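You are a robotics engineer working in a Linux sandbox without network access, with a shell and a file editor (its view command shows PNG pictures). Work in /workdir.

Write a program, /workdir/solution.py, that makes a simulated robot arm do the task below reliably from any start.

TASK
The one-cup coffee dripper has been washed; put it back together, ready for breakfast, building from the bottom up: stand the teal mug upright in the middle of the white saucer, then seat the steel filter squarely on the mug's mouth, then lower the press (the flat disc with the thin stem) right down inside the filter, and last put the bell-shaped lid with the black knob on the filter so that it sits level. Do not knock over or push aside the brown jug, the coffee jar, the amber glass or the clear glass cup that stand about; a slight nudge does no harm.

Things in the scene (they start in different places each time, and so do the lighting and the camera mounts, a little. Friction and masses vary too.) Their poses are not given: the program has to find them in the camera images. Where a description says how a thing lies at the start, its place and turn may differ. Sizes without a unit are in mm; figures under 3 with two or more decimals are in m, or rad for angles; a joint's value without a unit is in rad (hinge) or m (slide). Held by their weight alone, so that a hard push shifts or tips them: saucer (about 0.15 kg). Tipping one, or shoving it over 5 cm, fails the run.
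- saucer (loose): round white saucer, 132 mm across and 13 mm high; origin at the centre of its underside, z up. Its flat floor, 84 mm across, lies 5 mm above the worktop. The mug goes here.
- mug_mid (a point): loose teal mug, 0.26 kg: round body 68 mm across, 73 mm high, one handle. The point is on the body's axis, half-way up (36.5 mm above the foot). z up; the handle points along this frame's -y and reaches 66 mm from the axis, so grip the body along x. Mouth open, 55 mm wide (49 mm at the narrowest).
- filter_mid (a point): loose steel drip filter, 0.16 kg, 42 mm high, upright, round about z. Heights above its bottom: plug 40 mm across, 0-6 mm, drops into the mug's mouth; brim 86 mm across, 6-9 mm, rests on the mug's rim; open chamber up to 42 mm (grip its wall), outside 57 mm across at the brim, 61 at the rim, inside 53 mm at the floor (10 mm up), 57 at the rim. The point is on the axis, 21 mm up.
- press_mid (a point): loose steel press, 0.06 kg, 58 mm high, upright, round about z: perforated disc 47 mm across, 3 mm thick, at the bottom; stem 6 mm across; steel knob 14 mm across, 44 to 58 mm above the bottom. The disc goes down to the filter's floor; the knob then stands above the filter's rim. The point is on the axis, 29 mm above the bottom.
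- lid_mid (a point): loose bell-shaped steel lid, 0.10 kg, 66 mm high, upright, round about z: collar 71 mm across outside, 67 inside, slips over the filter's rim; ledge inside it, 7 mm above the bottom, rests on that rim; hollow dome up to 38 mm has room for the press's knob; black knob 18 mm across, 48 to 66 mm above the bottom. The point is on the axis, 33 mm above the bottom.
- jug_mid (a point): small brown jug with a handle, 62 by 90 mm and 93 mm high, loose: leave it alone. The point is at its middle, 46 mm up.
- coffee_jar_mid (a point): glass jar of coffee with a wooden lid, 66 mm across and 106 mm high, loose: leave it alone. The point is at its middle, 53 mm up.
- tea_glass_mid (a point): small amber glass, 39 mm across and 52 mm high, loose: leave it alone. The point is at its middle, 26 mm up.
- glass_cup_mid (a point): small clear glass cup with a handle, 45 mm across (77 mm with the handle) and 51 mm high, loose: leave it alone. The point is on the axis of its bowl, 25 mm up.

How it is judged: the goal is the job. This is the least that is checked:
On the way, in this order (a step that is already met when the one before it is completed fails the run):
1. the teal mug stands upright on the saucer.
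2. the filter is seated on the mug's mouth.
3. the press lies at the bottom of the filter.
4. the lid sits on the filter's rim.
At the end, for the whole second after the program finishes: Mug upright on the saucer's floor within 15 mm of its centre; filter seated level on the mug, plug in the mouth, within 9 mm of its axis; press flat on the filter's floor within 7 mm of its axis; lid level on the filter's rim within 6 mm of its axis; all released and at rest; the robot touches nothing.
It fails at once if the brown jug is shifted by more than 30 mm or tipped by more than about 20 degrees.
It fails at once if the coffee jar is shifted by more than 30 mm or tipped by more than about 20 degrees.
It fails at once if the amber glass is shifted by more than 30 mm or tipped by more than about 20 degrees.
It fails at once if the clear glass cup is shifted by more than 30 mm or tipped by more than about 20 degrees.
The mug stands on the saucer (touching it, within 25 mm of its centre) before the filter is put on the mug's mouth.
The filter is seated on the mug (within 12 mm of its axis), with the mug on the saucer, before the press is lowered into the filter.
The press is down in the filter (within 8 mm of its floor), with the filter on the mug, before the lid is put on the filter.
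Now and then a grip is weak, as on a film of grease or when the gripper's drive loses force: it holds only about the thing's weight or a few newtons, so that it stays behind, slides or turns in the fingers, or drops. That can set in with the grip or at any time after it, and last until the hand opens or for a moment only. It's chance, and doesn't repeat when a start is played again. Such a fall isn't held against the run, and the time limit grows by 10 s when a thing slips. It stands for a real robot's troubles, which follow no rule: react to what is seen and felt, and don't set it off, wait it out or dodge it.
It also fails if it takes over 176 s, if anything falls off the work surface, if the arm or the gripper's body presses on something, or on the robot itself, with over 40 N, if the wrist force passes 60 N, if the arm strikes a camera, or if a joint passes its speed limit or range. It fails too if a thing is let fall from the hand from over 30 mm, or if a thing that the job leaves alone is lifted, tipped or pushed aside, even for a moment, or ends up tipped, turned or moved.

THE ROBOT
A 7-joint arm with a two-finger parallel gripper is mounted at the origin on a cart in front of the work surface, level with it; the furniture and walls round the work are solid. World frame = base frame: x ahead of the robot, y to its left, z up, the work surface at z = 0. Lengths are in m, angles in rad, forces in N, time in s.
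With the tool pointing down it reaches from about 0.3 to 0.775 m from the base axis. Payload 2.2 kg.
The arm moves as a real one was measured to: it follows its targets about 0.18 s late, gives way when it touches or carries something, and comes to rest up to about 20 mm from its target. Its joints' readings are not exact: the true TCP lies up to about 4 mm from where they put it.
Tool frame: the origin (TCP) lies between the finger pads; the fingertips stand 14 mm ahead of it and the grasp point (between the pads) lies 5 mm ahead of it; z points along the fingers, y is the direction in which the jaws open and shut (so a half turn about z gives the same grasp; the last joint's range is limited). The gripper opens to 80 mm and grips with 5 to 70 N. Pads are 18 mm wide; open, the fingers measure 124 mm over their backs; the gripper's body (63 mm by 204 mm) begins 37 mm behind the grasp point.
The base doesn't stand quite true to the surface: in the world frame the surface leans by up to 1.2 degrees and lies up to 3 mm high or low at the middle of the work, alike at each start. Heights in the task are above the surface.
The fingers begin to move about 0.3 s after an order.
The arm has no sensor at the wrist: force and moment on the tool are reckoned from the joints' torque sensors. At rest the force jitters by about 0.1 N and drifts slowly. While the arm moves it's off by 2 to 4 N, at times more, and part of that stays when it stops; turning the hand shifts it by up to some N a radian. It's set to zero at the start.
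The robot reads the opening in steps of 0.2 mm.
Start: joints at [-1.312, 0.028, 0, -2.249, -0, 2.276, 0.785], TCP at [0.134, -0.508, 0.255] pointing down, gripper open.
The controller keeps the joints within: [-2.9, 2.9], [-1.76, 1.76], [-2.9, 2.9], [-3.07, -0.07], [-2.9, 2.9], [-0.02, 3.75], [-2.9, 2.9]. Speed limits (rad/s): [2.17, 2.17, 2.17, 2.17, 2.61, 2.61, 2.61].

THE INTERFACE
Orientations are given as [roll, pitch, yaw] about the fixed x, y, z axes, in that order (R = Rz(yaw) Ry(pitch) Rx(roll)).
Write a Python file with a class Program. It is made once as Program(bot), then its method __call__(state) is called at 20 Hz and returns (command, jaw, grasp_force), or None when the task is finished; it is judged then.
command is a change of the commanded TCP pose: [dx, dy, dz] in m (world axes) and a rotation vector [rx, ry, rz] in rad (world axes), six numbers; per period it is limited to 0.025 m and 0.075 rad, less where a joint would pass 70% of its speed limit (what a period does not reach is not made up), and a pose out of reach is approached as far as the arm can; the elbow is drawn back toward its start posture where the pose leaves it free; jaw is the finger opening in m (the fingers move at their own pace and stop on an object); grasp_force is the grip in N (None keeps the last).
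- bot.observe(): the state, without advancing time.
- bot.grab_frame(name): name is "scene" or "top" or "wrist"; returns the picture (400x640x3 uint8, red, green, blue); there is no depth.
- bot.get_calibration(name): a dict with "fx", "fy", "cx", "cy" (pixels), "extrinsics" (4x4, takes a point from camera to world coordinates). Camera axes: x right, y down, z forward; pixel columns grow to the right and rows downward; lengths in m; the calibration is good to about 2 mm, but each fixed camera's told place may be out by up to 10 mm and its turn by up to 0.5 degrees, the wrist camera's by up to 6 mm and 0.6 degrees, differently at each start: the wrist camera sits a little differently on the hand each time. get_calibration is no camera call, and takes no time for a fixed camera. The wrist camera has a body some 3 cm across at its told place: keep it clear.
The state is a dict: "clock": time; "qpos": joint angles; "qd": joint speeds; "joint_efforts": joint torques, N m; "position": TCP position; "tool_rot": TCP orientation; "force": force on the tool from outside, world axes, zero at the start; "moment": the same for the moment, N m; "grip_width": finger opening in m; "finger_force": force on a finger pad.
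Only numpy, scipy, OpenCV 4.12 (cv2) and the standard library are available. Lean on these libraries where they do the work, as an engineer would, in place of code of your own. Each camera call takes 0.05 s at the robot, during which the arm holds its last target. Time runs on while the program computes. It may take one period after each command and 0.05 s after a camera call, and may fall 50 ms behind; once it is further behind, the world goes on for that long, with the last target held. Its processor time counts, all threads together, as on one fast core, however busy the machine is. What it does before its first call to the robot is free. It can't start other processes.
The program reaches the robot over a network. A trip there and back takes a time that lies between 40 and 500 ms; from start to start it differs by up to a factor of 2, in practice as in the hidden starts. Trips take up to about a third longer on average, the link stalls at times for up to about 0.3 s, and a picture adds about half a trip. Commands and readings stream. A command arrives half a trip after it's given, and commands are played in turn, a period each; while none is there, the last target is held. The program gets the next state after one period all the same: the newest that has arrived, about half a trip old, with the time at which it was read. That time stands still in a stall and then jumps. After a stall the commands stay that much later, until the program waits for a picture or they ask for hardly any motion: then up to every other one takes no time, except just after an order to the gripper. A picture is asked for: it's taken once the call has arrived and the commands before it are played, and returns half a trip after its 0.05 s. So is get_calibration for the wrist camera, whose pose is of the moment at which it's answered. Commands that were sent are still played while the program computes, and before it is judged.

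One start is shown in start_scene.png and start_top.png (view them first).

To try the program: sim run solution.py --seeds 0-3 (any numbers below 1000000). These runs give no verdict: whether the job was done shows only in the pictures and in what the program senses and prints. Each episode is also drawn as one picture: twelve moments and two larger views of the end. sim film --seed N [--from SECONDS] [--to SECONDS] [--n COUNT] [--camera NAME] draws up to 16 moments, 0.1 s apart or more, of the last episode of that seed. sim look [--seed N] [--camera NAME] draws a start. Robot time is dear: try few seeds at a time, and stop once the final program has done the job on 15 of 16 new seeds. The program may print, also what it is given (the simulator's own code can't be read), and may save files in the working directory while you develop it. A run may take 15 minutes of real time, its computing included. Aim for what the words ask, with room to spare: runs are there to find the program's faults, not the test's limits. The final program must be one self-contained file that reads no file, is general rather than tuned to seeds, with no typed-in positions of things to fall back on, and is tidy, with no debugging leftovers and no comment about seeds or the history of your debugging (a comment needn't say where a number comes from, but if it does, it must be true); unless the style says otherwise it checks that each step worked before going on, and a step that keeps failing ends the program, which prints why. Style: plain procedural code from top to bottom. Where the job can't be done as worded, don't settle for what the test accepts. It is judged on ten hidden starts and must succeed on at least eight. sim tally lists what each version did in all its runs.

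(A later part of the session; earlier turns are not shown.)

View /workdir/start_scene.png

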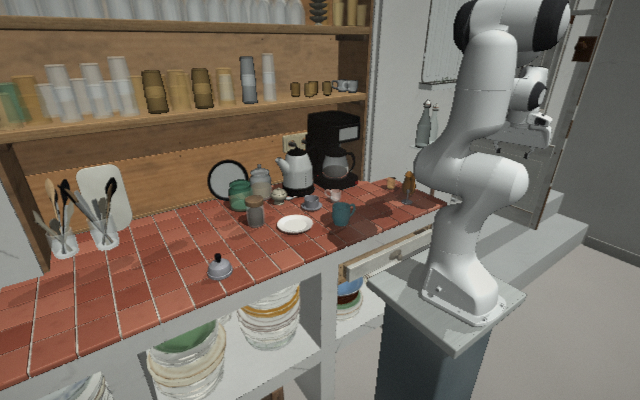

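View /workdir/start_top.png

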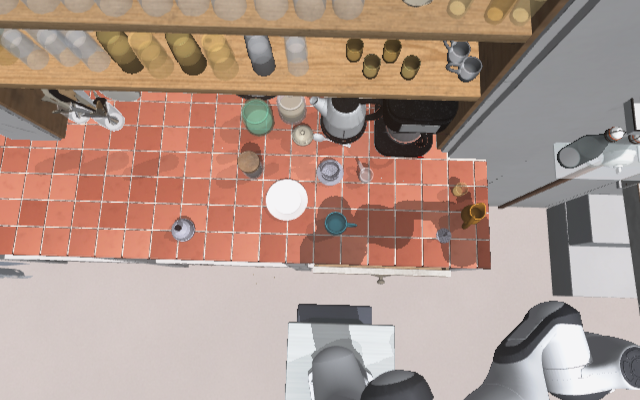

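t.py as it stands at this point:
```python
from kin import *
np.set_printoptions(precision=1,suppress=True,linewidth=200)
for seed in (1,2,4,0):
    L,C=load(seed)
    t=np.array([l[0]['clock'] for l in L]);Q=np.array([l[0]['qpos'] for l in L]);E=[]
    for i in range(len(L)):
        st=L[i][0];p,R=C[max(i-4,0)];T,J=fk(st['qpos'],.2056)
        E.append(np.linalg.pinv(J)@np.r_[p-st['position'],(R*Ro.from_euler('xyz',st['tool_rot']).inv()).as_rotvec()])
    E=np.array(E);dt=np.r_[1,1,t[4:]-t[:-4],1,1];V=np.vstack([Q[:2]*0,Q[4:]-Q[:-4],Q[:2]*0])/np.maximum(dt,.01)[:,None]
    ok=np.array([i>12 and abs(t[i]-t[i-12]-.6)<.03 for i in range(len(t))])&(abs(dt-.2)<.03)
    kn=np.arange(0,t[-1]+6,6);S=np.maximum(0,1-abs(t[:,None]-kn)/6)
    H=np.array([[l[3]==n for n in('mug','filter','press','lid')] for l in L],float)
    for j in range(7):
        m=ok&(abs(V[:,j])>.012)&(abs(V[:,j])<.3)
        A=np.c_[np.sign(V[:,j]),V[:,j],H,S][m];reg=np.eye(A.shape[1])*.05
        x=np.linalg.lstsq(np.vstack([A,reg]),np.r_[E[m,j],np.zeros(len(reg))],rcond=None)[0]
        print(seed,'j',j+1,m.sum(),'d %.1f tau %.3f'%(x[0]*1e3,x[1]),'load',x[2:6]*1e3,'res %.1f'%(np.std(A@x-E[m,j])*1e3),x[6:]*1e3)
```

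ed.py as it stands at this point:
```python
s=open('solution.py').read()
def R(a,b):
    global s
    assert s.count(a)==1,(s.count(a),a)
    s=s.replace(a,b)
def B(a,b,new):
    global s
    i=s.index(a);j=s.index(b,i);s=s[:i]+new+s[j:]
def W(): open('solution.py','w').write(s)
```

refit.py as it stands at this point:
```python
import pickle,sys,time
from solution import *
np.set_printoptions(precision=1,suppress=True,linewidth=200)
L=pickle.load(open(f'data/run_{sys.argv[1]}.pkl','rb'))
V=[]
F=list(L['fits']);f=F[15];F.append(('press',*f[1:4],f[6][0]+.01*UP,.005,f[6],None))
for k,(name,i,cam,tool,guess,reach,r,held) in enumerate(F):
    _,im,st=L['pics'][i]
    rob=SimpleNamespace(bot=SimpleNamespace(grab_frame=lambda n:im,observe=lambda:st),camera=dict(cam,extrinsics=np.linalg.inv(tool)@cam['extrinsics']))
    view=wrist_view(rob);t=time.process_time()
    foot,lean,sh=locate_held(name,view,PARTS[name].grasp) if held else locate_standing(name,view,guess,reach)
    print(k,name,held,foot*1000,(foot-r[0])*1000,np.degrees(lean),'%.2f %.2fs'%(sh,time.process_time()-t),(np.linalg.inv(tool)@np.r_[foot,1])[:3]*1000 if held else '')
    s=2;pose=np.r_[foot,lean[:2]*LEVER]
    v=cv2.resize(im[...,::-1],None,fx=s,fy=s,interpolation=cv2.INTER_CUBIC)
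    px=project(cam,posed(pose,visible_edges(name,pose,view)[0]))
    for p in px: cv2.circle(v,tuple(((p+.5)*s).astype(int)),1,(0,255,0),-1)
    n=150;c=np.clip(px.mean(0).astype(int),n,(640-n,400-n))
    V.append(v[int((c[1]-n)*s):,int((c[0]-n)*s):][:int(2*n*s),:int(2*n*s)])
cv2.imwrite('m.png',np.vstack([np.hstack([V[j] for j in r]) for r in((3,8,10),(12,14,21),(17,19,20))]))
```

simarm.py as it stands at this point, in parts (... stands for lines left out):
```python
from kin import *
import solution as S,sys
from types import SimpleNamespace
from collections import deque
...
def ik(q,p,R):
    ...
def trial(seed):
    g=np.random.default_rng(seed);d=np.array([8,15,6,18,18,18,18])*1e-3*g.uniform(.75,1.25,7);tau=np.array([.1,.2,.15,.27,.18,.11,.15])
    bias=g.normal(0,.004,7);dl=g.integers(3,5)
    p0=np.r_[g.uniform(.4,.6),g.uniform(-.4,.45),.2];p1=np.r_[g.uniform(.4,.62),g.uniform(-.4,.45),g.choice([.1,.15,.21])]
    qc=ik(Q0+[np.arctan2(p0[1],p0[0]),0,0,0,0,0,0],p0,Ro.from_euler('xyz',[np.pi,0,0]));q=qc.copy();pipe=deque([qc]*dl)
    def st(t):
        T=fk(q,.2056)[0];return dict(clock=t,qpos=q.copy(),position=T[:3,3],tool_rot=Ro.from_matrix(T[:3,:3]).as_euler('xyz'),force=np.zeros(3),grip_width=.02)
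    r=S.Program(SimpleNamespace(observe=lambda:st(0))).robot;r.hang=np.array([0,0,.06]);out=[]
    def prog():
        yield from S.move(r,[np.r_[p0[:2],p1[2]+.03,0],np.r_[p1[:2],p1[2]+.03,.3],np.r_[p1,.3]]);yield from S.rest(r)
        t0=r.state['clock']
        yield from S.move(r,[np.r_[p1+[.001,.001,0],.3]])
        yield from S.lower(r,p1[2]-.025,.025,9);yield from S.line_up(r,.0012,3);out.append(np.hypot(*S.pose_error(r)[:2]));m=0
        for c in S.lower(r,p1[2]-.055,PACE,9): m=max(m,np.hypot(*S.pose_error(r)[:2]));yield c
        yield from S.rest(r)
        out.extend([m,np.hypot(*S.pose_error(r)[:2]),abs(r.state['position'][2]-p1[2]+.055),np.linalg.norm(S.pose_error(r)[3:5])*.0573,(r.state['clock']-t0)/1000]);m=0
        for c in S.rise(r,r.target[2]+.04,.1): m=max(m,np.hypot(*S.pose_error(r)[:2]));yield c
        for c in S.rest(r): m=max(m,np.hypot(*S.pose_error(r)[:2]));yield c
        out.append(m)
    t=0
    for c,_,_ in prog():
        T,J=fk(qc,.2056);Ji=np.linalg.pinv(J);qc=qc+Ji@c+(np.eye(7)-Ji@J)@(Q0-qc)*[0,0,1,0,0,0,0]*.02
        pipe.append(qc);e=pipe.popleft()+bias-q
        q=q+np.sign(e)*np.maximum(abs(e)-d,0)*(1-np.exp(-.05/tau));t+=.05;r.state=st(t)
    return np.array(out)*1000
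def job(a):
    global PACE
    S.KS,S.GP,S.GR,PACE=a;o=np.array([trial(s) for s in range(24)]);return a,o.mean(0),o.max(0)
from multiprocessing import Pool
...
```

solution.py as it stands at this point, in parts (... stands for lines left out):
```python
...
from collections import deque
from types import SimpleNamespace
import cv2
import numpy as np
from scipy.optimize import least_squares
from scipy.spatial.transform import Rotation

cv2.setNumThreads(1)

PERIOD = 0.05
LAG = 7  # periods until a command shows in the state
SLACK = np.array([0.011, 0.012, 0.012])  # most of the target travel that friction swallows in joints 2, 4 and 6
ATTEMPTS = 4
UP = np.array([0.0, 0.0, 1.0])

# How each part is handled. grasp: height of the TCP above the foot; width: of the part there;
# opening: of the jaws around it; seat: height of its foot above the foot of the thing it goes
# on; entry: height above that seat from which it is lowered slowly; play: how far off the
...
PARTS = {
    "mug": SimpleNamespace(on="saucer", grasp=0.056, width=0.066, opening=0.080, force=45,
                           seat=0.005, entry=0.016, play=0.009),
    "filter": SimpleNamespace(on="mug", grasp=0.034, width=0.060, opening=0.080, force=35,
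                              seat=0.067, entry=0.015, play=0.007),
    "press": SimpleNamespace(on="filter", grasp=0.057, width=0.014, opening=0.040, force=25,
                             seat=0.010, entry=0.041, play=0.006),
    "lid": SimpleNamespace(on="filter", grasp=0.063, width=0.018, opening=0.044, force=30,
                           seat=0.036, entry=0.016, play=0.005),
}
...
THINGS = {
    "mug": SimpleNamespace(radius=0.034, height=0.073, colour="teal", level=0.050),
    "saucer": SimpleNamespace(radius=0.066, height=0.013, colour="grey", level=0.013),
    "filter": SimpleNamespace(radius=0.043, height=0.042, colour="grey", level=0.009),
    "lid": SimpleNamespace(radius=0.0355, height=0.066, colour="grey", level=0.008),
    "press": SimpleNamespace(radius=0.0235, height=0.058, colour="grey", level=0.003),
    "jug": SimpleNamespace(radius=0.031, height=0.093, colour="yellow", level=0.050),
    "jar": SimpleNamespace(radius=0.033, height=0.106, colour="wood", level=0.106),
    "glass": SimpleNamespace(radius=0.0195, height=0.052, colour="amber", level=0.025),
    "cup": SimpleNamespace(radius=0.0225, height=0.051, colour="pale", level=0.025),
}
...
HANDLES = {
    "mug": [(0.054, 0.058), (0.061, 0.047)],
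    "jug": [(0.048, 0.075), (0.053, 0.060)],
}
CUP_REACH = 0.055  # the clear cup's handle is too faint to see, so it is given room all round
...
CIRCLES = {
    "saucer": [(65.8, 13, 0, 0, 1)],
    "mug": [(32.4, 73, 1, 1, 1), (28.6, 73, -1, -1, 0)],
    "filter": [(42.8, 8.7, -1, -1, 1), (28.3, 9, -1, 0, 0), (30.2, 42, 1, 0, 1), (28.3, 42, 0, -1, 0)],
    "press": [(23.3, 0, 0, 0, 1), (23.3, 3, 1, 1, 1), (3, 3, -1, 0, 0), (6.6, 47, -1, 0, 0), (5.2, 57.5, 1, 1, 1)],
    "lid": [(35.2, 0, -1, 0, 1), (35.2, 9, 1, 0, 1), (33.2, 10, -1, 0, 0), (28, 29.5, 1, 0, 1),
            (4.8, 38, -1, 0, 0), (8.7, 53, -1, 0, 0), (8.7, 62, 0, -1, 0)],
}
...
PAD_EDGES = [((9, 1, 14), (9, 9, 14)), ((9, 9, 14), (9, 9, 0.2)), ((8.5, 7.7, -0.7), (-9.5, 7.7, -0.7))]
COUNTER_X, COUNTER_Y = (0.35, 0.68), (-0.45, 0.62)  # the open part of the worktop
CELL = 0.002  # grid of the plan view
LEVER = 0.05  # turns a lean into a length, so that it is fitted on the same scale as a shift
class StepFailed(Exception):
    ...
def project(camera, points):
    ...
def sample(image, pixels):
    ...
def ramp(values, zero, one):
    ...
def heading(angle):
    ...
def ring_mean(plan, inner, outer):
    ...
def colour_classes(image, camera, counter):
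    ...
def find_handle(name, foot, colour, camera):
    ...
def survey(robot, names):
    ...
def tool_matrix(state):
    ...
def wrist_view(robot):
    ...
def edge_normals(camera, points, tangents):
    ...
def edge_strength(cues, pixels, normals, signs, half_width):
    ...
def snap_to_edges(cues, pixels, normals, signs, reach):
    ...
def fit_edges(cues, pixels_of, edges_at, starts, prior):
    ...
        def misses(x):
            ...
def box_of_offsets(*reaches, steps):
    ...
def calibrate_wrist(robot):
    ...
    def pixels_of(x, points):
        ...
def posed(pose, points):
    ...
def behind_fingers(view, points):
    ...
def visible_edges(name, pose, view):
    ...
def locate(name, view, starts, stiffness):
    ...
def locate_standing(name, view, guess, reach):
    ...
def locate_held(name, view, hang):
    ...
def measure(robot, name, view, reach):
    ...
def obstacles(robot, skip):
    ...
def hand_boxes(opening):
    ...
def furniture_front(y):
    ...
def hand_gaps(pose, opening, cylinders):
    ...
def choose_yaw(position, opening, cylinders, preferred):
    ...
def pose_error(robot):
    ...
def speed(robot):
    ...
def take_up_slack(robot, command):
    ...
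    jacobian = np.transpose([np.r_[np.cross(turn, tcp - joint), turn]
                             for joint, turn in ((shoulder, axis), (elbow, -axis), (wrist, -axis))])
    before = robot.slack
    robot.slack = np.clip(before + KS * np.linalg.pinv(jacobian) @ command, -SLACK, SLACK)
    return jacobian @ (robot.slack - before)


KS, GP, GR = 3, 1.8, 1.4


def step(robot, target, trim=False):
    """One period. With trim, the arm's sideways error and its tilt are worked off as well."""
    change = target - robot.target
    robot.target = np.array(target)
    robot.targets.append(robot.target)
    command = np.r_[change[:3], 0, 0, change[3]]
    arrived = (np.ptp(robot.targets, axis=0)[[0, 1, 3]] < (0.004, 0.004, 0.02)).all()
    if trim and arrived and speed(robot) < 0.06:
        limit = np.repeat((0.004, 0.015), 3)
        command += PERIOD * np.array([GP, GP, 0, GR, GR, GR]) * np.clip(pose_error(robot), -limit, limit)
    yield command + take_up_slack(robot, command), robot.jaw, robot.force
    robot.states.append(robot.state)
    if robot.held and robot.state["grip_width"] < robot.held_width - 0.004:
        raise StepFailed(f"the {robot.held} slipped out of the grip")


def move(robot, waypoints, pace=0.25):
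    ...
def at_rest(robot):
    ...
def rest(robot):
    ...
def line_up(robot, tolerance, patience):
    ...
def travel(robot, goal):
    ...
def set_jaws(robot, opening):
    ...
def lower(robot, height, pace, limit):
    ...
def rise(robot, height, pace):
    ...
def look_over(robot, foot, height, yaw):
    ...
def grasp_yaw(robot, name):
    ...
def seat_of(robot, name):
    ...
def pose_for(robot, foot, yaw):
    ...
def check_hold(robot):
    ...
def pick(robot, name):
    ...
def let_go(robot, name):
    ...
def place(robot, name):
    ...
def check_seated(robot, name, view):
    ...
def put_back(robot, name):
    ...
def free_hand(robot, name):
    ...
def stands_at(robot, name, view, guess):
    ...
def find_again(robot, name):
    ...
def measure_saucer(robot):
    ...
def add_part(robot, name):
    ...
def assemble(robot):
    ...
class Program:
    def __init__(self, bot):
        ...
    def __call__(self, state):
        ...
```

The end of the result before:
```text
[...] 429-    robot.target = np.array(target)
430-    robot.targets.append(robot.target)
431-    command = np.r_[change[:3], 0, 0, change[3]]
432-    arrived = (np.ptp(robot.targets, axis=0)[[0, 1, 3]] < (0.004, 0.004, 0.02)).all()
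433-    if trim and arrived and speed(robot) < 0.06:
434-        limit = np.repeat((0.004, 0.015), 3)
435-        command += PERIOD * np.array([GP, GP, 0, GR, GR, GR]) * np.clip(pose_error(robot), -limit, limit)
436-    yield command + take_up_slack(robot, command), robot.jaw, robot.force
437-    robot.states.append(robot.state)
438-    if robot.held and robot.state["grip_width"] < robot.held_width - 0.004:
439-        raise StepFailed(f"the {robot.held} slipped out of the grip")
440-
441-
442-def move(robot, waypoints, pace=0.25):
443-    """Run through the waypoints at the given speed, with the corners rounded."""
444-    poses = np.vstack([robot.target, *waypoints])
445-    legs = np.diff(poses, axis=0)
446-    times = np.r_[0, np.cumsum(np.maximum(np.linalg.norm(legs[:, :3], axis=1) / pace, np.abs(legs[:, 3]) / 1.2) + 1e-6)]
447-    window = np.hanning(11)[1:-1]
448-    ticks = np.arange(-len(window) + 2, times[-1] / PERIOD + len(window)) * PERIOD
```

```bash
cd /workdir; python3 - <<'E'
s=open('simarm.py').read()
s=s.replace("qc=qc+Ji@c+(np.eye(7)-Ji@J)@(Q0-qc)*[0,0,1,0,0,0,0]*.02","qc=qc+Ji@c+(np.eye(7)-Ji@J)@((Q0-qc)*[0,0,1,0,0,0,0]*.02);T2=fk(qc,.2056)[0];qc=qc+Ji[:,:3]@(T[:3,3]+c[:3]-T2[:3,3])")
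open('simarm.py','w').write(s)
E
OMP_NUM_THREADS=1 python3 simarm.py "[(k,gp,gr,.03) for k in (0,1.5,3,6) for gp,gr in((1.8,1.4),(1.2,.8),(1.8,.5))]"
```

```text
gate, max in descent, final, z, tilt deg, time, rise swing
(0, 1.8, 1.4, 0.03) [1.1 2.6 1.6 1.8 0.3 6.  7. ] [ 4.6  6.2  6.   3.5  0.9  8.6 17.4]
(0, 1.2, 0.8, 0.03) [0.9 4.  3.2 1.6 0.4 5.8 6.6] [ 3.8 11.5 13.6  4.2  1.3  8.4 13.9]
(0, 1.8, 0.5, 0.03) [1.1 3.3 1.9 1.8 0.4 6.4 6.8] [ 4.8 12.3  9.   5.5  0.9  8.  17.5]
(1.5, 1.8, 1.4, 0.03) [0.8 1.9 1.6 1.9 0.3 4.8 7.2] [ 1.2  6.5  5.   3.5  0.8  5.9 14. ]
(1.5, 1.2, 0.8, 0.03) [0.9 2.4 1.3 1.7 0.2 5.  6.6] [ 2.2  7.6  4.4  4.   0.6  8.2 13.1]
(1.5, 1.8, 0.5, 0.03) [0.8 2.1 1.7 1.9 0.3 4.9 7.3] [ 1.2  6.8  6.1  4.3  0.9  6.8 13.3]
(3, 1.8, 1.4, 0.03) [0.8 1.5 1.4 1.9 0.3 4.8 6.4] [ 1.2  4.   6.1  4.6  0.9  5.9 12.1]
(3, 1.2, 0.8, 0.03) [0.9 2.2 1.4 1.8 0.2 5.1 5.9] [ 1.2  7.7  4.3  3.5  0.5  7.8 10.9]
(3, 1.8, 0.5, 0.03) [0.8 2.  1.4 1.8 0.2 4.8 6.4] [ 1.2  7.2  7.2  4.9  0.9  6.2 14.4]
(6, 1.8, 1.4, 0.03) [0.7 1.6 1.4 1.9 0.3 4.7 6.1] [ 1.2  6.4  6.   5.4  0.9  5.7 14. ]
(6, 1.2, 0.8, 0.03) [1.  2.  1.5 1.9 0.3 4.8 5.6] [ 1.2  7.8  4.6  4.2  0.6  6.  10.7]
(6, 1.8, 0.5, 0.03) [0.8 1.7 1.5 1.9 0.2 4.8 6.1] [ 1.2  6.7  8.   6.1  0.9  6.2 12.3]
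```

```bash
cd /workdir; sed -e '/^def job/,$d' -e 's/;t+=.05;r.state=st(t)/&;TR.append((t,r.target[2]*1e3,*(S.pose_error(r)*1e3),*(e[[0,1,3,5]]\/d[[0,1,3,5]])))/' simarm.py > t.py; cat >> t.py <<'E'
PACE=.03;TR=[]
o=np.array([trial(s) for s in range(24)]);print(o);w=o[:,2].argmax();TR.clear();trial(w)
for x in TR[-150::3]:print(np.array(x))
E
python3 t.py
```

```text
[[ 0.8  1.   1.1  2.3  0.3  4.9  3.7]
 [ 0.9  1.8  0.5  0.6  0.1  5.7  8.5]
 [ 0.9  2.6  2.9  2.5  0.4  4.5  2.9]
 [ 1.1  1.1  0.9  1.2  0.2  5.   7.3]
 [ 0.4  0.9  0.5  2.6  0.2  4.9  5.9]
 [ 0.2  0.6  1.1  1.5  0.3  3.8  8.6]
 [ 1.   1.   1.   2.7  0.3  5.1  6.3]
 [ 0.2  2.2  3.8  1.8  0.6  4.   4. ]
 [ 0.9  1.   0.9  2.7  0.2  5.6 10.1]
 [ 1.1  1.6  1.6  1.2  0.2  5.1  6. ]
 [ 1.2  1.8  0.8  2.2  0.2  4.9  6.5]
 [ 1.   2.9  0.8  1.3  0.1  4.9  5.6]
 [ 1.1  1.1  2.6  2.   0.4  4.4  5.6]
 [ 0.1  0.8  0.9  1.5  0.3  4.7  6.1]
 [ 0.5  4.   6.1  4.6  0.9  5.2  6.3]
 [ 1.2  2.2  1.   1.3  0.2  4.8  4.2]
 [ 0.5  0.9  1.7  1.3  0.5  3.8 11. ]
 [ 0.6  0.6  0.7  2.2  0.2  4.6  5.6]
 [ 1.2  1.2  1.3  2.6  0.3  4.7  6.8]
 [ 1.1  1.1  1.3  2.6  0.3  4.   7.1]
 [ 1.1  2.   1.1  0.7  0.2  5.5  5. ]
 [ 0.6  0.8  0.6  2.5  0.2  4.7  4.2]
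 [ 1.1  2.   1.1  0.4  0.1  5.9 12.1]
 [ 0.7  0.7  0.7  0.9  0.2  3.6  4.2]]
[  3.3 150.   14.7  10.1   1.2  10.5 -27.7  -4.2   2.    4.1   4.3   0.8]
[  3.4 150.    9.2   6.1   3.    6.9 -22.4  -1.5   1.6   2.4   2.9   0.8]
[  3.6 150.    5.2   4.3   2.9   5.1 -17.    0.1   1.5   1.6   2.1   0.9]
[  3.7 150.    2.5   3.5   2.2   4.8 -12.2   1.    1.4   1.3   1.6   0.9]
[  3.9 150.    0.7   3.3   1.5   5.7  -8.2   1.5   1.4   1.1   1.3   0.9]
[  4.  150.   -0.6   3.4   1.    7.2  -4.9   1.7   1.4   1.    1.2   1. ]
[  4.2 150.   -1.4   3.7   0.9   9.2  -2.3   1.8   1.4   1.    1.1   1. ]
[  4.3 150.   -1.6   4.5   0.9  11.6  -0.3   1.7   1.4   0.9   1.1   1. ]
[  4.5 150.   -1.8   5.2   0.8  13.5   2.1   1.6   1.4   0.9   1.2   0.9]
[  4.6 149.5  -2.7   5.1  -0.2  14.9   5.2   1.3   1.4   1.1   1.3   0.5]
[  4.8 148.   -3.6   5.   -2.   16.    7.7   1.5   1.4   1.    1.2   0.4]
[  4.9 146.5  -3.6   4.7  -2.9  16.3   7.9   2.5   1.3   1.1   1.    1.1]
[  5.1 145.   -3.4   3.7  -3.6  13.7   8.1   4.4   1.3   1.1   0.7   1.2]
[  5.2 143.5  -3.2   2.5  -4.3  10.2   7.9   6.8   1.3   1.2   0.4   1.2]
[  5.4 142.   -2.8   1.1  -4.8   6.6   7.3   9.3   1.3   1.2   0.2   1.2]
[  5.5 140.3  -2.5  -0.   -5.6   3.3   6.5  11.8   1.3   1.2  -0.1   1.2]
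[  5.7 138.2  -2.3  -0.9  -6.7   0.5   5.8  14.5   1.3   1.2  -0.4   1.2]
[  5.8 136.2  -2.2  -1.6  -7.7  -2.    5.5  15.8   1.3   1.2  -0.5   1.2]
[  6.  134.6  -2.3  -2.2  -8.3  -4.    5.7  14.7   1.3   1.2  -0.6   1.2]
[  6.1 133.1  -2.5  -2.5  -8.8  -5.4   6.   12.4   1.2   1.1  -0.7   1.1]
[  6.3 131.6  -2.7  -2.7  -9.6  -6.4   6.5   9.8   1.2   1.1  -0.8   1.1]
[  6.4 130.1  -3.1  -2.7 -10.6  -7.1   7.2   7.2   1.2   1.1  -1.    1.1]
[  6.6 128.6  -3.1  -2.6 -11.5  -7.3   7.5   5.    1.2   1.   -1.1   1.1]
[  6.7 127.1  -2.8  -2.2 -12.   -6.8   7.    3.1   1.3   1.   -1.2   1.1]
[  6.9 125.6  -2.2  -1.7 -12.3  -5.8   6.    1.6   1.3   1.   -1.2   1.1]
[  7.  123.4  -1.4  -1.1 -13.   -4.5   4.7   0.5   1.3   1.   -1.2   1.1]
[  7.2 120.2  -0.7  -0.6 -14.7  -3.3   3.3  -0.2   1.3   1.1  -1.2   1.1]
[  7.3 117.4  -0.1  -0.2 -15.4  -2.4   2.3  -0.7   1.3   1.3  -1.1   1.2]
[  7.5 115.5   0.3  -0.  -14.5  -1.7   1.4  -1.    1.3   1.4  -1.1   1.2]
[  7.6 111.9   0.6   0.2 -15.4  -1.    0.6  -1.1   1.3   1.4  -1.    1.1]
[  7.8 107.4   0.9   0.3 -17.4  -0.3  -0.4  -1.2   1.3   1.5  -0.8   1.2]
[  7.9 103.    1.2   0.3 -18.2   0.1  -1.   -1.5   1.3   1.7  -0.6   1.3]
[  8.1  99.    1.5   0.3 -17.8   0.6  -1.7  -1.8   1.3   1.8  -0.3   1.3]
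[  8.2  95.6   2.    0.5 -16.5   1.3  -2.9  -2.1   1.3   1.8   0.    1.3]
[  8.4  92.9   2.5   0.7 -14.5   2.3  -4.2  -2.4   1.3   1.8   0.4   1.3]
[  8.5  91.1   3.1   1.1 -11.9   3.5  -5.9  -2.5   1.2   1.7   0.6   1.2]
[ 8.7 89.6  3.6  1.7 -9.4  4.9 -7.7 -2.4  1.2  1.6  0.7  1.2]
[ 8.8 89.1  4.1  2.3 -6.5  6.4 -9.5 -2.2  1.2  1.5  0.9  1.1]
[  9.   89.1   4.6   2.8  -3.6   7.7 -11.1  -1.9   1.2   1.4   1.    1.1]
[  9.1  89.1   4.9   3.1  -2.    8.6 -12.4  -1.8   1.2   1.2   1.    1. ]
[  9.3  89.1   5.1   3.3  -1.3   9.2 -13.1  -1.7   1.2   1.1   1.    1. ]
[  9.4  90.8   5.2   3.4   0.7   9.4 -13.5  -1.7   1.2   1.    1.    1. ]
[  9.6  99.7   5.2   3.5   9.7   9.4 -13.8  -1.6   1.1   0.7   1.    0.8]
[  9.8 114.    5.1   3.1  23.3   7.4 -14.   -1.    1.   -1.4   0.7  -0.9]
[  9.9 125.5   4.5   2.8  28.    6.  -13.7   0.1   1.   -2.6  -0.1  -1.7]
[ 10.1 129.    4.2   3.   20.8   6.8 -14.8   1.    1.   -3.   -0.3  -2. ]
[ 10.2 129.1   3.8   2.8  11.3   6.3 -14.    1.3   1.1  -2.5  -0.3  -1.6]
[ 10.4 129.1   3.1   2.2   5.6   4.3 -11.5   1.4   1.2  -1.8  -0.3  -1.2]
[ 10.5 129.1   2.6   1.7   2.8   2.7  -9.3   1.4   1.2  -1.4  -0.3  -1. ]
[ 10.7 129.1   2.3   1.4   1.5   1.7  -8.    1.4   1.2  -1.2  -0.3  -1. ]
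```

```bash
cd /workdir; python3 - <<'E'
from ed import *
B('        limit = np.repeat((0.004','    yield command + take','''        error = np.clip(pose_error(robot), *np.outer((-1, 1), np.repeat((0.004, 0.03), 3)))
        outward = heading(np.arctan2(target[1], target[0]))
        axis = np.cross(UP, outward)
        pitch = error[3:] @ axis
        error[3:] -= axis * np.clip(pitch, -DB, DB)
        trim = PERIOD * np.array([GP, GP, 0, GR, GR, GR]) * error
        swing = AL * (trim[:3] @ outward) / (0.2 + robot.hang[2])
        trim[3:] -= swing * axis
        trim[:3] -= swing * robot.hang[2] * outward
        command += trim
''')
R("KS, GP, GR = 3, 1.8, 1.4","KS, GP, GR, AL, DB = 3, 1.8, 1.4, 1, .02")
W()
E
sed -i 's/S.KS,S.GP,S.GR,PACE=a/S.KS,S.GP,S.GR,S.AL,S.DB,PACE=a/; s/range(24)/range(40)/' simarm.py
OMP_NUM_THREADS=1 python3 simarm.py "[(k,gp,gr,al,db,.025) for k in (0,3) for gp,gr in((1.8,1.),(1.3,.6)) for al,db in((0,0),(0,.015),(.6,.015),(1,.015),(1,.03))]"
```

```text
gate, max in descent, final, z, tilt deg, time, rise swing
(0, 1.8, 1.0, 0, 0, 0.025) [1.1 3.2 2.6 1.9 0.3 6.4 7.4] [ 4.6  7.8 12.1  6.3  1.3  8.6 17.4]
(0, 1.8, 1.0, 0, 0.015, 0.025) [0.9 3.8 2.5 1.6 0.8 6.3 6.8] [ 2.9 12.1 10.1  4.3  1.8  8.7 16.4]
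(0, 1.8, 1.0, 0.6, 0.015, 0.025) [1.  1.6 1.  1.2 0.3 5.7 6.7] [ 2.3  5.4  3.8  3.3  0.9  8.9 13.6]
(0, 1.8, 1.0, 1, 0.015, 0.025) [0.8 1.6 1.2 1.1 0.6 4.8 6.3] [ 1.2  4.8  4.8  2.7  1.4  6.  12.9]
(0, 1.8, 1.0, 1, 0.03, 0.025) [0.8 1.6 1.2 1.1 0.7 5.  6.3] [ 1.4  4.8  4.9  2.7  1.7  8.1 12.9]
(0, 1.3, 0.6, 0, 0, 0.025) [1.3 4.2 2.  1.1 0.4 6.  6.9] [ 9.  13.1 14.   3.4  1.4  9.  14.3]
(0, 1.3, 0.6, 0, 0.015, 0.025) [1.  4.7 3.1 1.2 0.8 5.8 7.3] [ 5.1 15.1 17.4  3.5  1.7  9.3 17.6]
(0, 1.3, 0.6, 0.6, 0.015, 0.025) [0.9 2.  1.8 1.2 0.4 5.6 6.4] [ 2.7  8.8 10.5  2.8  1.2  8.6 13.1]
(0, 1.3, 0.6, 1, 0.015, 0.025) [0.9 1.7 1.4 1.1 0.7 5.5 6. ] [ 1.7  5.5  6.2  2.7  1.5  8.1 12.6]
(0, 1.3, 0.6, 1, 0.03, 0.025) [1.  1.8 1.4 1.  0.7 5.7 6. ] [ 2.   5.5  6.2  2.7  1.7  8.3 12.6]
(3, 1.8, 1.0, 0, 0, 0.025) [0.8 1.6 1.2 1.2 0.2 4.9 6.2] [ 1.2  6.1  3.6  2.6  0.7  6.7 12. ]
(3, 1.8, 1.0, 0, 0.015, 0.025) [0.8 1.6 1.4 1.5 0.4 4.8 6.3] [ 1.2  7.3  6.4  5.5  0.7  6.4 14.5]
(3, 1.8, 1.0, 0.6, 0.015, 0.025) [0.9 1.3 1.2 1.4 0.4 4.7 6.2] [ 1.5  5.   3.1  2.9  1.2  7.5 13.4]
(3, 1.8, 1.0, 1, 0.015, 0.025) [0.8 1.3 0.9 1.1 0.5 4.4 5.7] [ 1.2  3.6  2.6  2.6  1.5  5.8 12.1]
(3, 1.8, 1.0, 1, 0.03, 0.025) [0.8 1.2 0.9 1.1 0.6 4.4 5.7] [ 1.2  2.9  2.6  2.5  2.   6.1 12.2]
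(3, 1.3, 0.6, 0, 0, 0.025) [0.9 1.8 1.3 1.4 0.2 5.  6.2] [ 1.3  7.9  6.2  4.4  0.7  7.6 11.6]
(3, 1.3, 0.6, 0, 0.015, 0.025) [0.9 1.8 1.3 1.4 0.4 4.8 6. ] [ 1.2  8.6  5.6  3.3  0.8  6.1 10.7]
(3, 1.3, 0.6, 0.6, 0.015, 0.025) [1.  1.5 1.1 1.2 0.4 4.7 5.8] [ 1.2  5.8  2.9  2.4  1.2  7.2 11.9]
(3, 1.3, 0.6, 1, 0.015, 0.025) [0.9 1.3 0.9 1.2 0.5 4.8 5.6] [ 1.2  3.6  2.8  2.7  1.6  6.9 12. ]
(3, 1.3, 0.6, 1, 0.03, 0.025) [0.9 1.2 0.9 1.2 0.5 4.7 5.6] [ 1.2  3.2  2.8  2.6  2.   7.3 12. ]
```

```bash
cd /workdir; sed -i 's/SLACK = np.array(\[0.011, 0.012, 0.012\])/SLACK = np.array([0.012, 0.013, 0.015])/' solution.py; sed -i 's/r.target\[2\]+.04,.1)/r.target[2]+.03,.06)/' simarm.py
OMP_NUM_THREADS=1 python3 simarm.py "[(k,gp,gr,1,db,.025) for k in (3,5) for gp,gr in((1.8,1.),(2.3,1.),(1.8,.5)) for db in(.02,)]"
cat > t.py <<'E'
# estimate the mug's outline profile: for each height, the largest radius whose circle stays inside the teal silhouette
import pickle,sys
from solution import *
np.set_printoptions(precision=1,suppress=True,linewidth=200)
V=[]
for seed,k in((3,1),(3,2),(1,1),(1,2),(2,2),(2,5)):
    L=pickle.load(open(f'data/run_{seed}.pkl','rb'))
    name,i,cam,tool,guess,w,r,held=L['fits'][k];foot=r[0];im=L['pics'][i][1].astype('f')+6
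    pose=np.r_[foot,r[1][:2]*LEVER];rim=posed(pose,.073*UP);foot=rim-.073*UP
    teal=np.log(im[...,1]/im[...,0]).astype('f');th=np.linspace(0,6.283,120);out=[]
    for z in range(0,74,6):
        for R in np.arange(36,15,-.25):
            if (sample(teal,project(cam,foot+(R*heading(th)+z*UP)/1000)[None])>.08).mean()>.9:break
        out.append(R)
    print(seed,k,np.array(out))
    g=im.mean(2);print('noise',np.std(np.diff(np.log(cv2.GaussianBlur(g,(0,0),.6))[int(project(cam,rim)[1])+20,int(project(cam,rim)[0])-15:][:30],1)).round(4))
    v=cv2.resize(L['pics'][i][1][...,::-1],None,fx=2,fy=2)
    for R,z in((27,2),(33,14),(34,22),(34,40),(32.4,73)):
        for p in project(cam,foot+(R*heading(th)+z*UP)/1000):cv2.circle(v,tuple(((p+.5)*2).astype(int)),0,(0,255,0),-1)
    V.append(v[100:750,400:1000])
cv2.imwrite('m.png',np.vstack([np.hstack(V[:3]),np.hstack(V[3:])]))
E
python3 t.py
```

View /workdir/m.png

```text
gate, max in descent, final, z, tilt deg, time, rise swing
(3, 1.8, 1.0, 1, 0.02, 0.025) [0.8 1.2 0.9 1.2 0.6 4.3 5.1] [ 1.2  2.9  2.5  2.5  1.7  5.7 10.5]
(3, 2.3, 1.0, 1, 0.02, 0.025) [0.7 1.1 0.8 1.2 0.6 4.2 5.1] [ 1.2  3.2  2.3  2.3  1.7  5.  10.6]
(3, 1.8, 0.5, 1, 0.02, 0.025) [0.8 1.2 0.8 1.1 0.6 4.3 5.1] [ 1.2  2.9  2.5  2.6  1.8  5.6 10.5]
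(5, 1.8, 1.0, 1, 0.02, 0.025) [0.8 1.1 0.9 1.2 0.6 4.3 4.7] [ 1.2  2.3  2.4  2.5  1.7  6.  10.1]
(5, 2.3, 1.0, 1, 0.02, 0.025) [0.7 1.1 0.9 1.2 0.6 4.2 4.8] [ 1.2  2.2  2.3  2.3  1.7  5.1 10.1]
(5, 1.8, 0.5, 1, 0.02, 0.025) [0.8 1.1 0.9 1.2 0.6 4.3 4.7] [ 1.2  2.3  2.4  2.5  1.8  5.9 10.1]
3 1 [27.2 28.5 29.8 31.  32.  33.  33.5 33.8 33.5 33.2 33.2 32.8 32. ]
noise 0.0036
3 2 [28.8 30.  31.  31.8 32.8 33.2 33.8 34.  34.  34.  33.8 33.  32. ]
noise 0.0031
1 1 [27.2 28.5 29.5 30.8 32.  33.  33.5 33.5 33.5 33.2 33.2 33.  31.8]
noise 0.0033
1 2 [26.  27.2 29.  30.5 31.8 33.  33.5 33.5 33.2 33.  32.8 32.5 31.5]
noise 0.0035
2 2 [23.5 25.5 27.2 28.8 30.5 31.8 32.5 33.  33.  32.5 32.2 32.  30.8]
noise 0.0044
2 5 [25.  27.  28.8 30.5 31.8 32.8 33.2 33.2 33.  33.  32.8 32.8 31.5]
noise 0.0059
```

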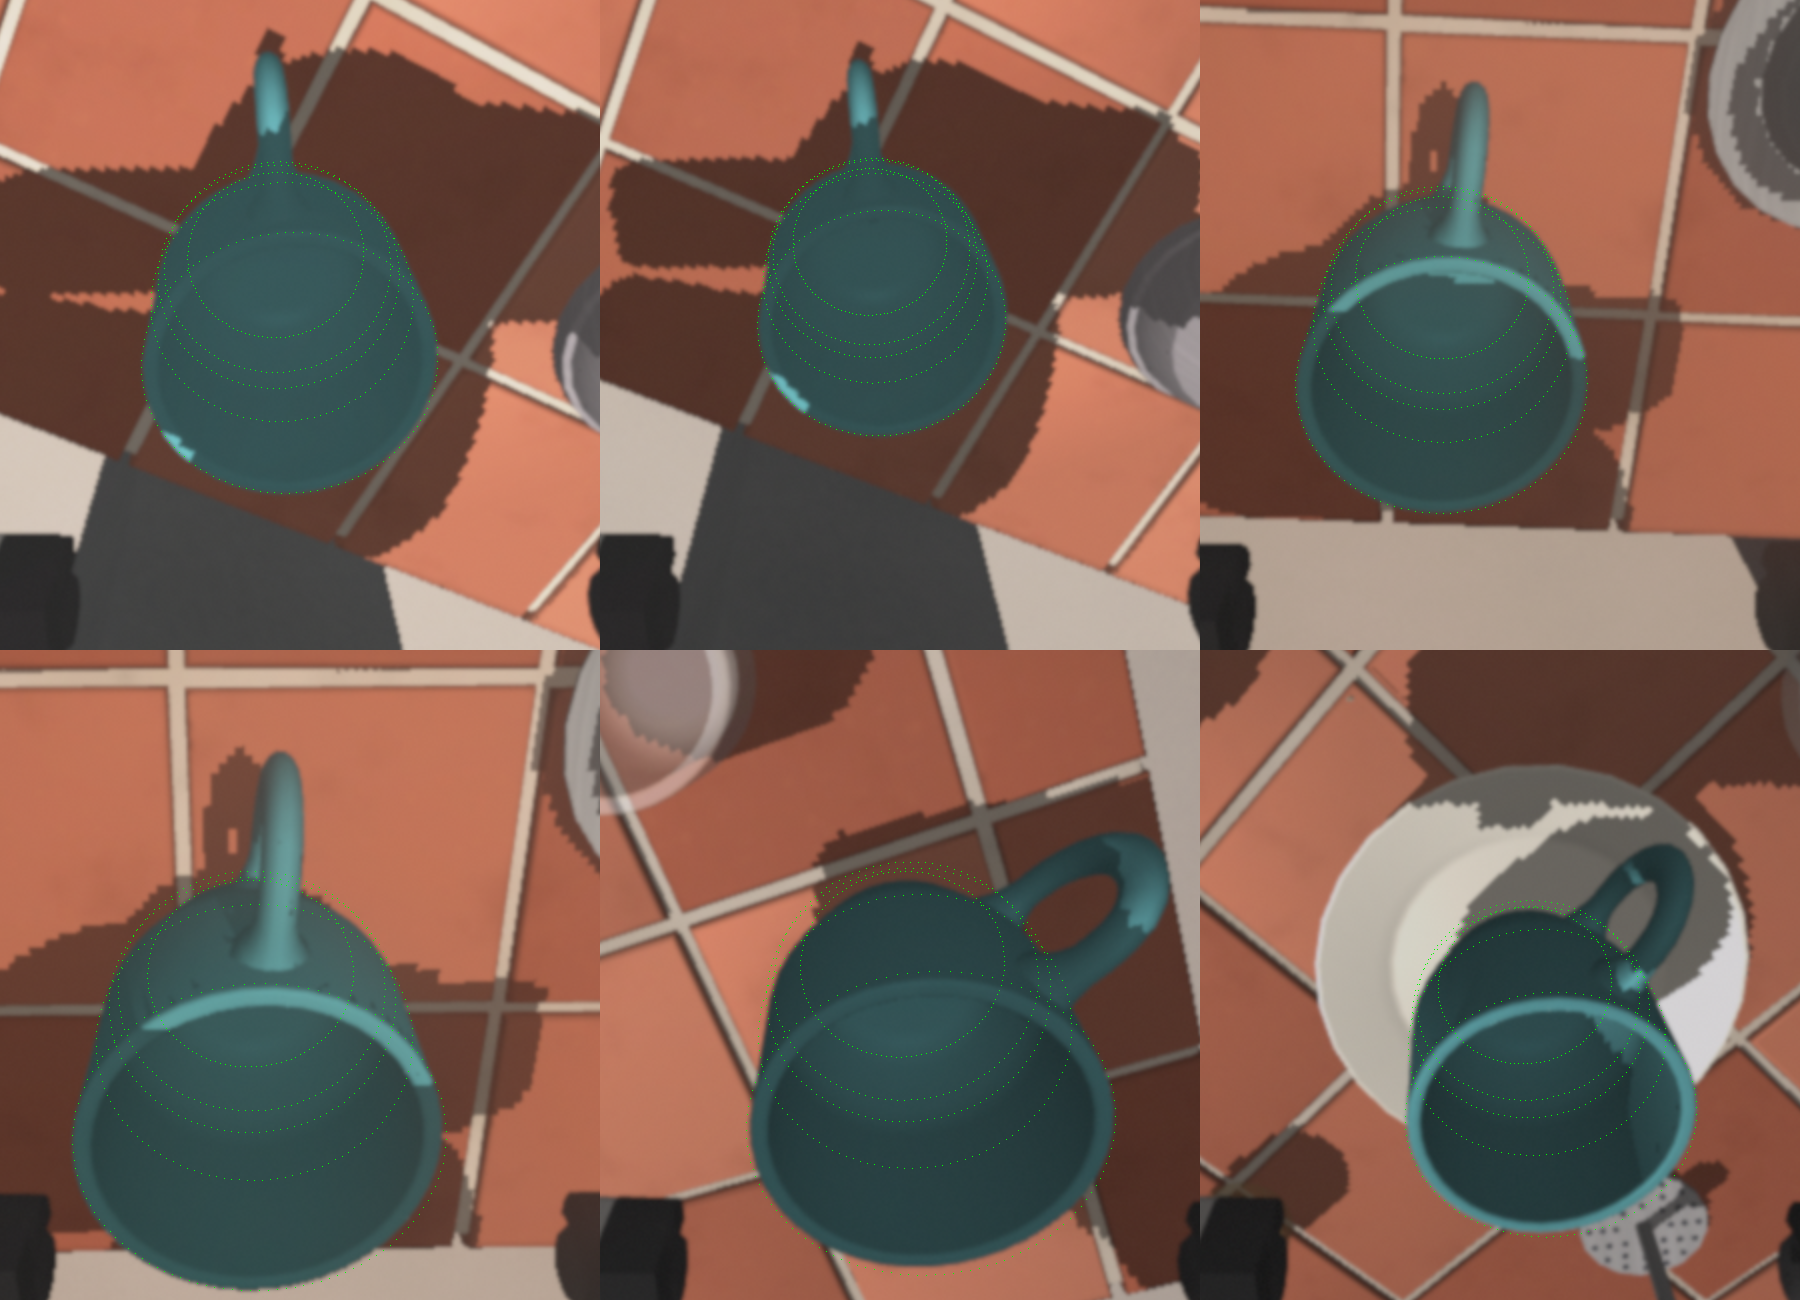

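```bash
cd /workdir; python3 - <<'E'
from ed import *
R('''"mug": [(32.4, 73, 1, 1, 1), (28.6, 73, -1, -1, 0)],''','''"mug": [(29.8, 12, 0, 0, 1), (32.2, 24, 0, 0, 1), (33.6, 38, 0, 0, 1), (33.3, 55, 0, 0, 1),
            (32.3, 73, 1, 0, 1), (28.6, 73, -1, -1, 0)],''')
R("strength.max(0) > 0.06","strength.max(0) > 0.02")
R("np.minimum(strength, 0.3).mean(1)","np.sqrt(np.minimum(strength, 0.2)).mean(1)")
R("def fit_edges(cues, pixels_of, edges_at, starts, prior):","def fit_edges(cues, pixels_of, edges_at, starts, prior, tolerance):")
R("the points that lie on an edge.","the points that lie within tolerance pixels of an edge.")
R("for reach in (4, 3, 2):","for reach in tolerance + np.array([3, 2, 1]):")
R('loss="cauchy", f_scale=0.7,\n                          x_scale','loss="cauchy", f_scale=0.6 * tolerance,\n                          x_scale')
R("np.abs(misses(x)) < 1.2","np.abs(misses(x)) < tolerance")
R("lambda x: 20 * x)","lambda x: 20 * x, 1.2)")
R('''    if name == "mug":  # its rim alone says little about its lean
        stiffness *= 5
''','''    tolerance = 2.5 if name == "mug" else 1.2  # the mug is not quite round
''')
R("np.tile(stiffness * pose[3:], 8)])","np.tile(stiffness * tolerance * pose[3:], 8)], tolerance)")
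R("400 if reach > 0.01 else 100)","400 if reach > 0.01 else 100)")
B("KS, GP, GR, AL","def step(",'''def correction(robot):
    """One period's worth of command against the arm's sideways error and its tilt.

    The elbow sticks when it is asked for small moves, so an error towards or away from the base
    is made up by swinging the hand about the wrist, and a slight tilt that way is left alone.
    """
    error = pose_error(robot)
    outward = heading(np.arctan2(robot.target[1], robot.target[0]))
    axis = np.cross(UP, outward)
    shift = 2.0 * np.clip(error[:3], -0.004, 0.004) * (1, 1, 0)
    turn = np.clip(error[3:] - axis * np.clip(error[3:] @ axis, -0.018, 0.018), -0.03, 0.03)
    swing = shift @ outward / (0.2 + robot.hang[2])
    return PERIOD * np.r_[shift - swing * robot.hang[2] * outward, turn - swing * axis]


''')
B("        error = np.clip(pose_error(robot), *np","    yield command + take","        command += correction(robot)\n")
R("before + KS *","before + 4 *")
W()
E
cat > refit.py <<'E'
import pickle,sys,time
from solution import *
np.set_printoptions(precision=1,suppress=True,linewidth=200)
def views(seed,names=None):
  L=pickle.load(open(f'data/run_{seed}.pkl','rb'))
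  for k,(name,i,cam,tool,guess,w,r,held) in enumerate(L['fits']):
    if names and name not in names: continue
    _,im,st=L['pics'][i]
    rob=SimpleNamespace(bot=SimpleNamespace(grab_frame=lambda n:im,observe=lambda:st),camera=dict(cam,extrinsics=np.linalg.inv(tool)@cam['extrinsics']))
    yield k,name,wrist_view(rob),guess,r,held,im
if __name__=='__main__':
  for seed in sys.argv[2:]:
    for k,name,view,guess,r,held,im in views(seed,None if sys.argv[1]=='all' else sys.argv[1].split(',')):
      far=np.linalg.norm(view.tool[:3,3]-guess)>.125 and guess[2]<.02
      foot,lean,sh=locate_held(name,view,PARTS[name].grasp) if held else locate_standing(name,view,guess,.02 if far else .01)
      print(seed,k,name,'far' if far else '',foot*1000,'vs old',(foot-r[0])*1000,np.degrees(lean[:2]),'%.2f (%.2f)'%(sh,r[-1]),(np.linalg.inv(view.tool)@np.r_[foot,1])[:3]*1000 if held else '')
E
python3 refit.py all 4 2; python3 refit.py mug 1 0 3
```

```text
4 0 saucer far [500.2 176.2  -3.6] vs old [ 0.2 -0.1  0.9] [ 0.  -0.4] 0.99 (0.98) 
4 1 mug far [ 482.1 -146.9   -6.1] vs old [-0.4  0.   0.3] [0.2 0.6] 0.91 (0.70) 
4 2 mug  [ 482.  -145.3   -6.8] vs old [-0.9  0.9 -0.2] [0.8 0.7] 0.87 (0.70) 
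4 3 mug  [ 485.9 -146.5    0.9] vs old [1.8 0.1 0.7] [ 0.3 -0.7] 0.89 (0.74) [-1.3 -0.3 58. ]
4 4 mug  [504.2 176.5  22.4] vs old [ 1.5 -0.3  0.3] [ 0.  -0.7] 0.90 (0.72) [-1.7  0.1 58.3]
4 5 mug  [502.3 176.   -0.1] vs old [-0.5  1.  -0. ] [1.1 0.5] 0.93 (0.62) 
4 6 filter far [ 420.7 -270.8   -7.2] vs old [ 0.4 -0.4  1.8] [-0.1  0.4] 0.92 (0.79) 
4 7 filter  [ 422.3 -268.4   -6.6] vs old [ 0.6 -0.5  0.9] [-0.1 -0.1] 0.94 (0.78) 
4 8 filter  [ 423.4 -267.9    6.3] vs old [ 1.1 -0.9 -0.4] [-0.7 -1.1] 0.94 (0.43) [-3.4 -0.1 30.9]
4 9 filter  [504.8 174.3  88.4] vs old [ 0.9 -1.  -0.9] [-1.2 -1.1] 0.81 (0.43) [-3.4  0.1 31. ]
4 10 filter  [505.6 173.7  67.4] vs old [ 0.9 -0.7  1.1] [-0.6 -0.6] 0.82 (0.64) 
4 11 press far [582.6 -64.7  -3.8] vs old [0.5 0.3 1.8] [-0.5  0. ] 0.88 (0.91) 
4 12 press  [582.3 -63.1  -5.1] vs old [0.7 0.4 1.4] [-0.3  0. ] 0.89 (0.85) 
4 13 press  [588.  -64.1   9.2] vs old [1.1 0.6 1.7] [-0.3 -0.3] 0.86 (0.87) [ 0.7  0.2 55.6]
4 14 press  [503.6 171.4 124.8] vs old [-0.3  0.  -0. ] [0.8 0.2] 0.65 (0.41) [ 1.   0.3 55.3]
4 15 filter  [505.9 173.   67.3] vs old [ 1.  -0.8  1.5] [-0.7 -0.6] 0.82 (0.62) 
4 16 lid far [497.6 404.8  -0.6] vs old [ 0.3 -0.6  1.1] [ 0.4 -0.6] 0.97 (0.98) 
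4 17 lid  [496.3 405.8  -0.6] vs old [ 0.4 -0.6  0.8] [ 0.5 -0.6] 0.93 (0.95) 
4 18 lid  [500.4 409.2  14.2] vs old [ 0.4 -0.5  1. ] [ 0.9 -0.7] 0.84 (1.00) [ 0.4 -0.4 60.9]
4 19 lid  [504.4 171.5 146.5] vs old [ 0.4 -0.5  0.9] [-0.9  1.3] 0.83 (0.85) [ 0.3 -0.3 61. ]
4 20 lid  [507.9 172.8 104.3] vs old [ 5.3 -3.9  5.1] [-0.3 -0.1] 0.88 (0.71) 
2 0 saucer far [574.8 116.7  -3.1] vs old [ 0. -0. -0.] [-0.2 -0.7] 0.96 (0.91) 
2 1 mug far [ 465.2 -387.3   -5.7] vs old [-3.6 -0.2 -1.1] [-0.2  1.5] 0.79 (0.51) 
2 2 mug  [ 465.8 -386.8   -6.5] vs old [-8.7  0.2 -2.3] [-0.5  1.5] 0.75 (0.68) 
2 3 mug  [ 472.8 -388.5    3.8] vs old [-2.3  2.1  2.5] [-1.4 -0.7] 0.83 (0.79) [-6.9  0.6 59.9]
2 4 mug  [572.  110.7  29.2] vs old [-0.4  4.3  4. ] [-1.3  1.5] 0.79 (0.77) [-7.   1.  59.6]
2 5 mug far [570.1 122.    0.3] vs old [-5.4  1.5 -2.8] [-0.2 -0.1] 0.94 (0.97) 
2 6 filter far [ 549.8 -139.    -4.7] vs old [ 0.  -0.   0.3] [-0.3  0.3] 0.89 (0.87) 
2 7 filter  [ 550.2 -136.9   -5.2] vs old [ 0.  -0.1 -0. ] [-0.6 -0.2] 0.83 (0.86) 
2 8 filter  [ 556.7 -137.4    8.6] vs old [-0.   0.   0.1] [-0.6 -1. ] 0.94 (0.93) [-1.7  0.2 32.5]
2 9 filter  [576.2 117.1  96. ] vs old [-0.  -0.  -0.1] [-0.5  0.4] 0.80 (0.77) [-1.7  0.3 33. ]
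2 10 filter  [571.1 119.5  67. ] vs old [-0. -0. -0.] [-0.8  0.5] 0.78 (0.76) 
2 11 press far [468.8 161.   -2.2] vs old [-0.  0. -0.] [-0.7 -0.2] 0.85 (0.82) 
2 12 press  [468.3 162.5  -3. ] vs old [ 0.   0.  -0.1] [-0.4 -0.8] 0.86 (0.85) 
2 13 press  [474.2 164.7  11.1] vs old [ 1.4 -1.3 -2.1] [-5.5 -4. ] 0.52 (0.68) [ 0.3  0.  59.3]
2 14 press  [574.1 119.3 130.9] vs old [-0.2  0.3 -0.4] [-0.4  0.1] 0.67 (0.53) [ 1.6  0.1 57.8]
2 15 filter  [570.8 118.7  67.1] vs old [-0.  0. -0.] [-0.7  0.7] 0.84 (0.85) 
2 16 press  [574.3 117.5  82. ] vs old [-0.   0.  -0.1] [ 0.5 -0.7] 0.50 (0.46) 
2 17 lid far [477.8 345.5  -0.4] vs old [-0.   0.1 -0.2] [ 0.6 -0.3] 0.91 (0.90) 
2 18 lid  [477.1 346.7  -0.5] vs old [ 0.   0.  -0.1] [ 0.5 -0.4] 0.89 (0.86) 
2 19 lid  [482.1 351.3  15.9] vs old [-0.  0.  0.] [ 1.  -0.8] 0.88 (0.75) [-1.  -0.3 62.9]
2 20 lid  [569.2 121.9 155.1] vs old [-0.   0.  -0.2] [0.6 0.1] 0.83 (0.70) [-1.2 -0.4 62.9]
2 21 lid  [571.7 116.9 104.7] vs old [-0. -0. -0.] [-0.4  0.1] 0.83 (0.82) 
1 1 mug far [430.6 494.5  -2.2] vs old [0.7 0.2 0.7] [ 0.5 -0.3] 0.97 (0.70) 
1 2 mug  [429.8 494.9  -2.8] vs old [-1.4 -1.5 -0.4] [ 0.8 -0.3] 0.95 (0.71) 
1 3 mug  [434.  501.7  10.2] vs old [6.4 5.1 4.7] [ 1.2 -1.7] 0.74 (0.47) [-1.7 -0.1 55.6]
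1 4 mug  [ 558.7 -107.1   29. ] vs old [-3.1  1.8  3.4] [1.7 0. ] 0.76 (0.54) [-2.2 -0.3 56.8]
1 5 mug far [ 542.9 -124.8   -1.6] vs old [-4.8  1.8 -5. ] [-0.2  0.9] 0.92 (0.43) 
1 6 mug far [ 542.6 -125.9   -1.5] vs old [-4.7  0.6 -6.5] [-0.5  1.1] 0.96 (0.42) 
1 7 mug far [ 542.7 -125.9   -1.5] vs old [-1.7 -0.9 -1. ] [-0.5  1. ] 0.95 (0.61) 
1 8 mug far [ 542.7 -125.5   -1.4] vs old [-1.8 -0.1 -0.9] [-0.   1.1] 0.94 (0.75) 
1 9 mug  [ 542.6 -124.8   -1.6] vs old [-1.  -1.2 -0.4] [-0.2  1.3] 0.97 (0.75) 
1 10 mug  [ 549.6 -125.5   11.5] vs old [-2.6  1.2  2.4] [-0.2 -0.3] 0.88 (0.72) [-0.7  0.3 55.9]
1 11 mug  [ 556.5 -123.    29.1] vs old [-3.8  0.3  2.9] [0.7 0.3] 0.91 (0.63) [-0.4  0.2 56.4]
1 12 mug far [ 545.3 -127.7   -1.7] vs old [-1.1 -1.  -0.7] [-0.5  1. ] 0.93 (0.62) 
1 13 mug far [ 545.2 -128.7   -1.5] vs old [-0.8 -1.2 -0.6] [-0.6  1.1] 0.93 (0.66) 
1 14 mug far [ 545.2 -128.7   -1.6] vs old [-1.6 -1.  -0.9] [-0.6  1.1] 0.92 (0.55) 
1 15 mug far [ 545.2 -128.7   -1.5] vs old [-1.7 -1.1 -1.1] [-0.6  1.1] 0.94 (0.62) 
1 16 mug  [ 545.1 -127.8   -1.8] vs old [-1.7 -2.6 -1.5] [-0.6  1.2] 0.93 (0.65) 
1 17 mug  [ 552.4 -127.9   10.3] vs old [-4.  -0.1  2.9] [-0.2 -0.6] 0.89 (0.57) [-0.9  0.1 57.8]
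1 18 mug  [ 559.3 -127.8   27.4] vs old [-4.2 -0.5  2.7] [-0.2 -0.5] 0.88 (0.60) [-1.   0.1 57.8]
1 19 mug far [ 547.4 -131.7   -1.5] vs old [ 0.2 -1.3 -0. ] [-0.5  1. ] 0.92 (0.55) 
1 20 mug far [ 547.5 -132.8   -1.3] vs old [-0.8 -1.7 -0.8] [-0.7  0.9] 0.90 (0.67) 
1 21 mug far [ 547.5 -132.8   -1.4] vs old [-1.5 -1.2 -1.1] [-0.7  0.9] 0.90 (0.57) 
1 22 mug far [ 547.5 -132.9   -1.5] vs old [-1.4 -1.1 -0.9] [-0.7  0.9] 0.94 (0.61) 
1 23 mug  [ 547.2 -131.9   -1.7] vs old [-1.7 -2.4 -1.3] [-0.7  1.3] 0.97 (0.57) 
1 24 mug  [ 554.6 -132.    11.2] vs old [-3.6  0.4  3.1] [-0.3 -0.4] 0.85 (0.56) [-1.3  0.1 57. ]
1 25 mug  [ 559.7 -127.6   27. ] vs old [-4.  -0.8  2.7] [ 0.  -0.6] 0.87 (0.57) [-1.3  0.1 57.4]
1 26 mug far [ 546.3 -132.1   -1.4] vs old [-1.  -2.4 -1.3] [-0.6  1. ] 0.91 (0.59) 
1 27 mug far [ 546.2 -133.2   -1.4] vs old [-0.5 -1.8 -0.5] [-0.8  1. ] 0.90 (0.58) 
1 28 mug far [ 546.2 -133.2   -1.3] vs old [-1.8 -1.5 -1.4] [-0.8  1. ] 0.92 (0.57) 
0 1 mug far [630.5 301.4  -0.9] vs old [ 4.1 -0.9 -2.7] [ 0.  -1.7] 0.69 (0.29) 
0 2 mug far [630.6 300.4  -0.3] vs old [ 3.8 -1.2 -2.9] [ 0.  -1.5] 0.67 (0.36) 
0 3 mug far [630.2 301.3  -0.7] vs old [ 4.7 -0.7 -3. ] [-0.  -1.8] 0.71 (0.26) 
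0 4 mug far [630.3 300.4  -0.1] vs old [ 3.7 -1.3 -2.8] [-0.1 -1.6] 0.67 (0.34) 
0 5 mug far [630.1 301.5  -0.8] vs old [ 4.9 -0.4 -3.6] [-0.  -1.8] 0.68 (0.27) 
0 6 mug far [630.1 300.4   0.1] vs old [ 3.5 -1.3 -2.3] [-0.1 -1.6] 0.67 (0.34) 
0 7 mug far [630.1 301.7  -0.8] vs old [ 3.8 -0.8 -2.6] [ 0.  -1.7] 0.69 (0.27) 
0 8 mug far [630.2 300.3  -0. ] vs old [ 3.3 -1.5 -2.4] [-0.2 -1.6] 0.67 (0.34) 
3 1 mug far [423.4 161.1  -4.3] vs old [0.6 0.  1.1] [-0.1  0.3] 0.87 (0.29) 
3 2 mug far [424.  160.8  -3.5] vs old [2.  0.6 3.4] [-0.   0.1] 0.87 (0.34) 
3 3 mug far [423.5 161.7  -3.7] vs old [2.2 0.8 3.5] [-0.   0.2] 0.89 (0.32) 
3 4 mug far [423.9 160.6  -3.5] vs old [2.3 0.8 4.1] [-0.1  0.1] 0.91 (0.33) 
3 5 mug far [423.8 161.2  -3.8] vs old [2.3 0.9 3.6] [0.  0.1] 0.89 (0.31) 
3 6 mug far [423.9 160.6  -3.6] vs old [2.3 0.8 4.1] [-0.   0.1] 0.90 (0.32) 
3 7 mug far [423.7 161.2  -3.8] vs old [2.5 1.  3.9] [0.  0.1] 0.89 (0.32) 
3 8 mug far [423.9 160.5  -3.5] vs old [2.3 0.8 4.1] [-0.1  0.1] 0.89 (0.33)
```

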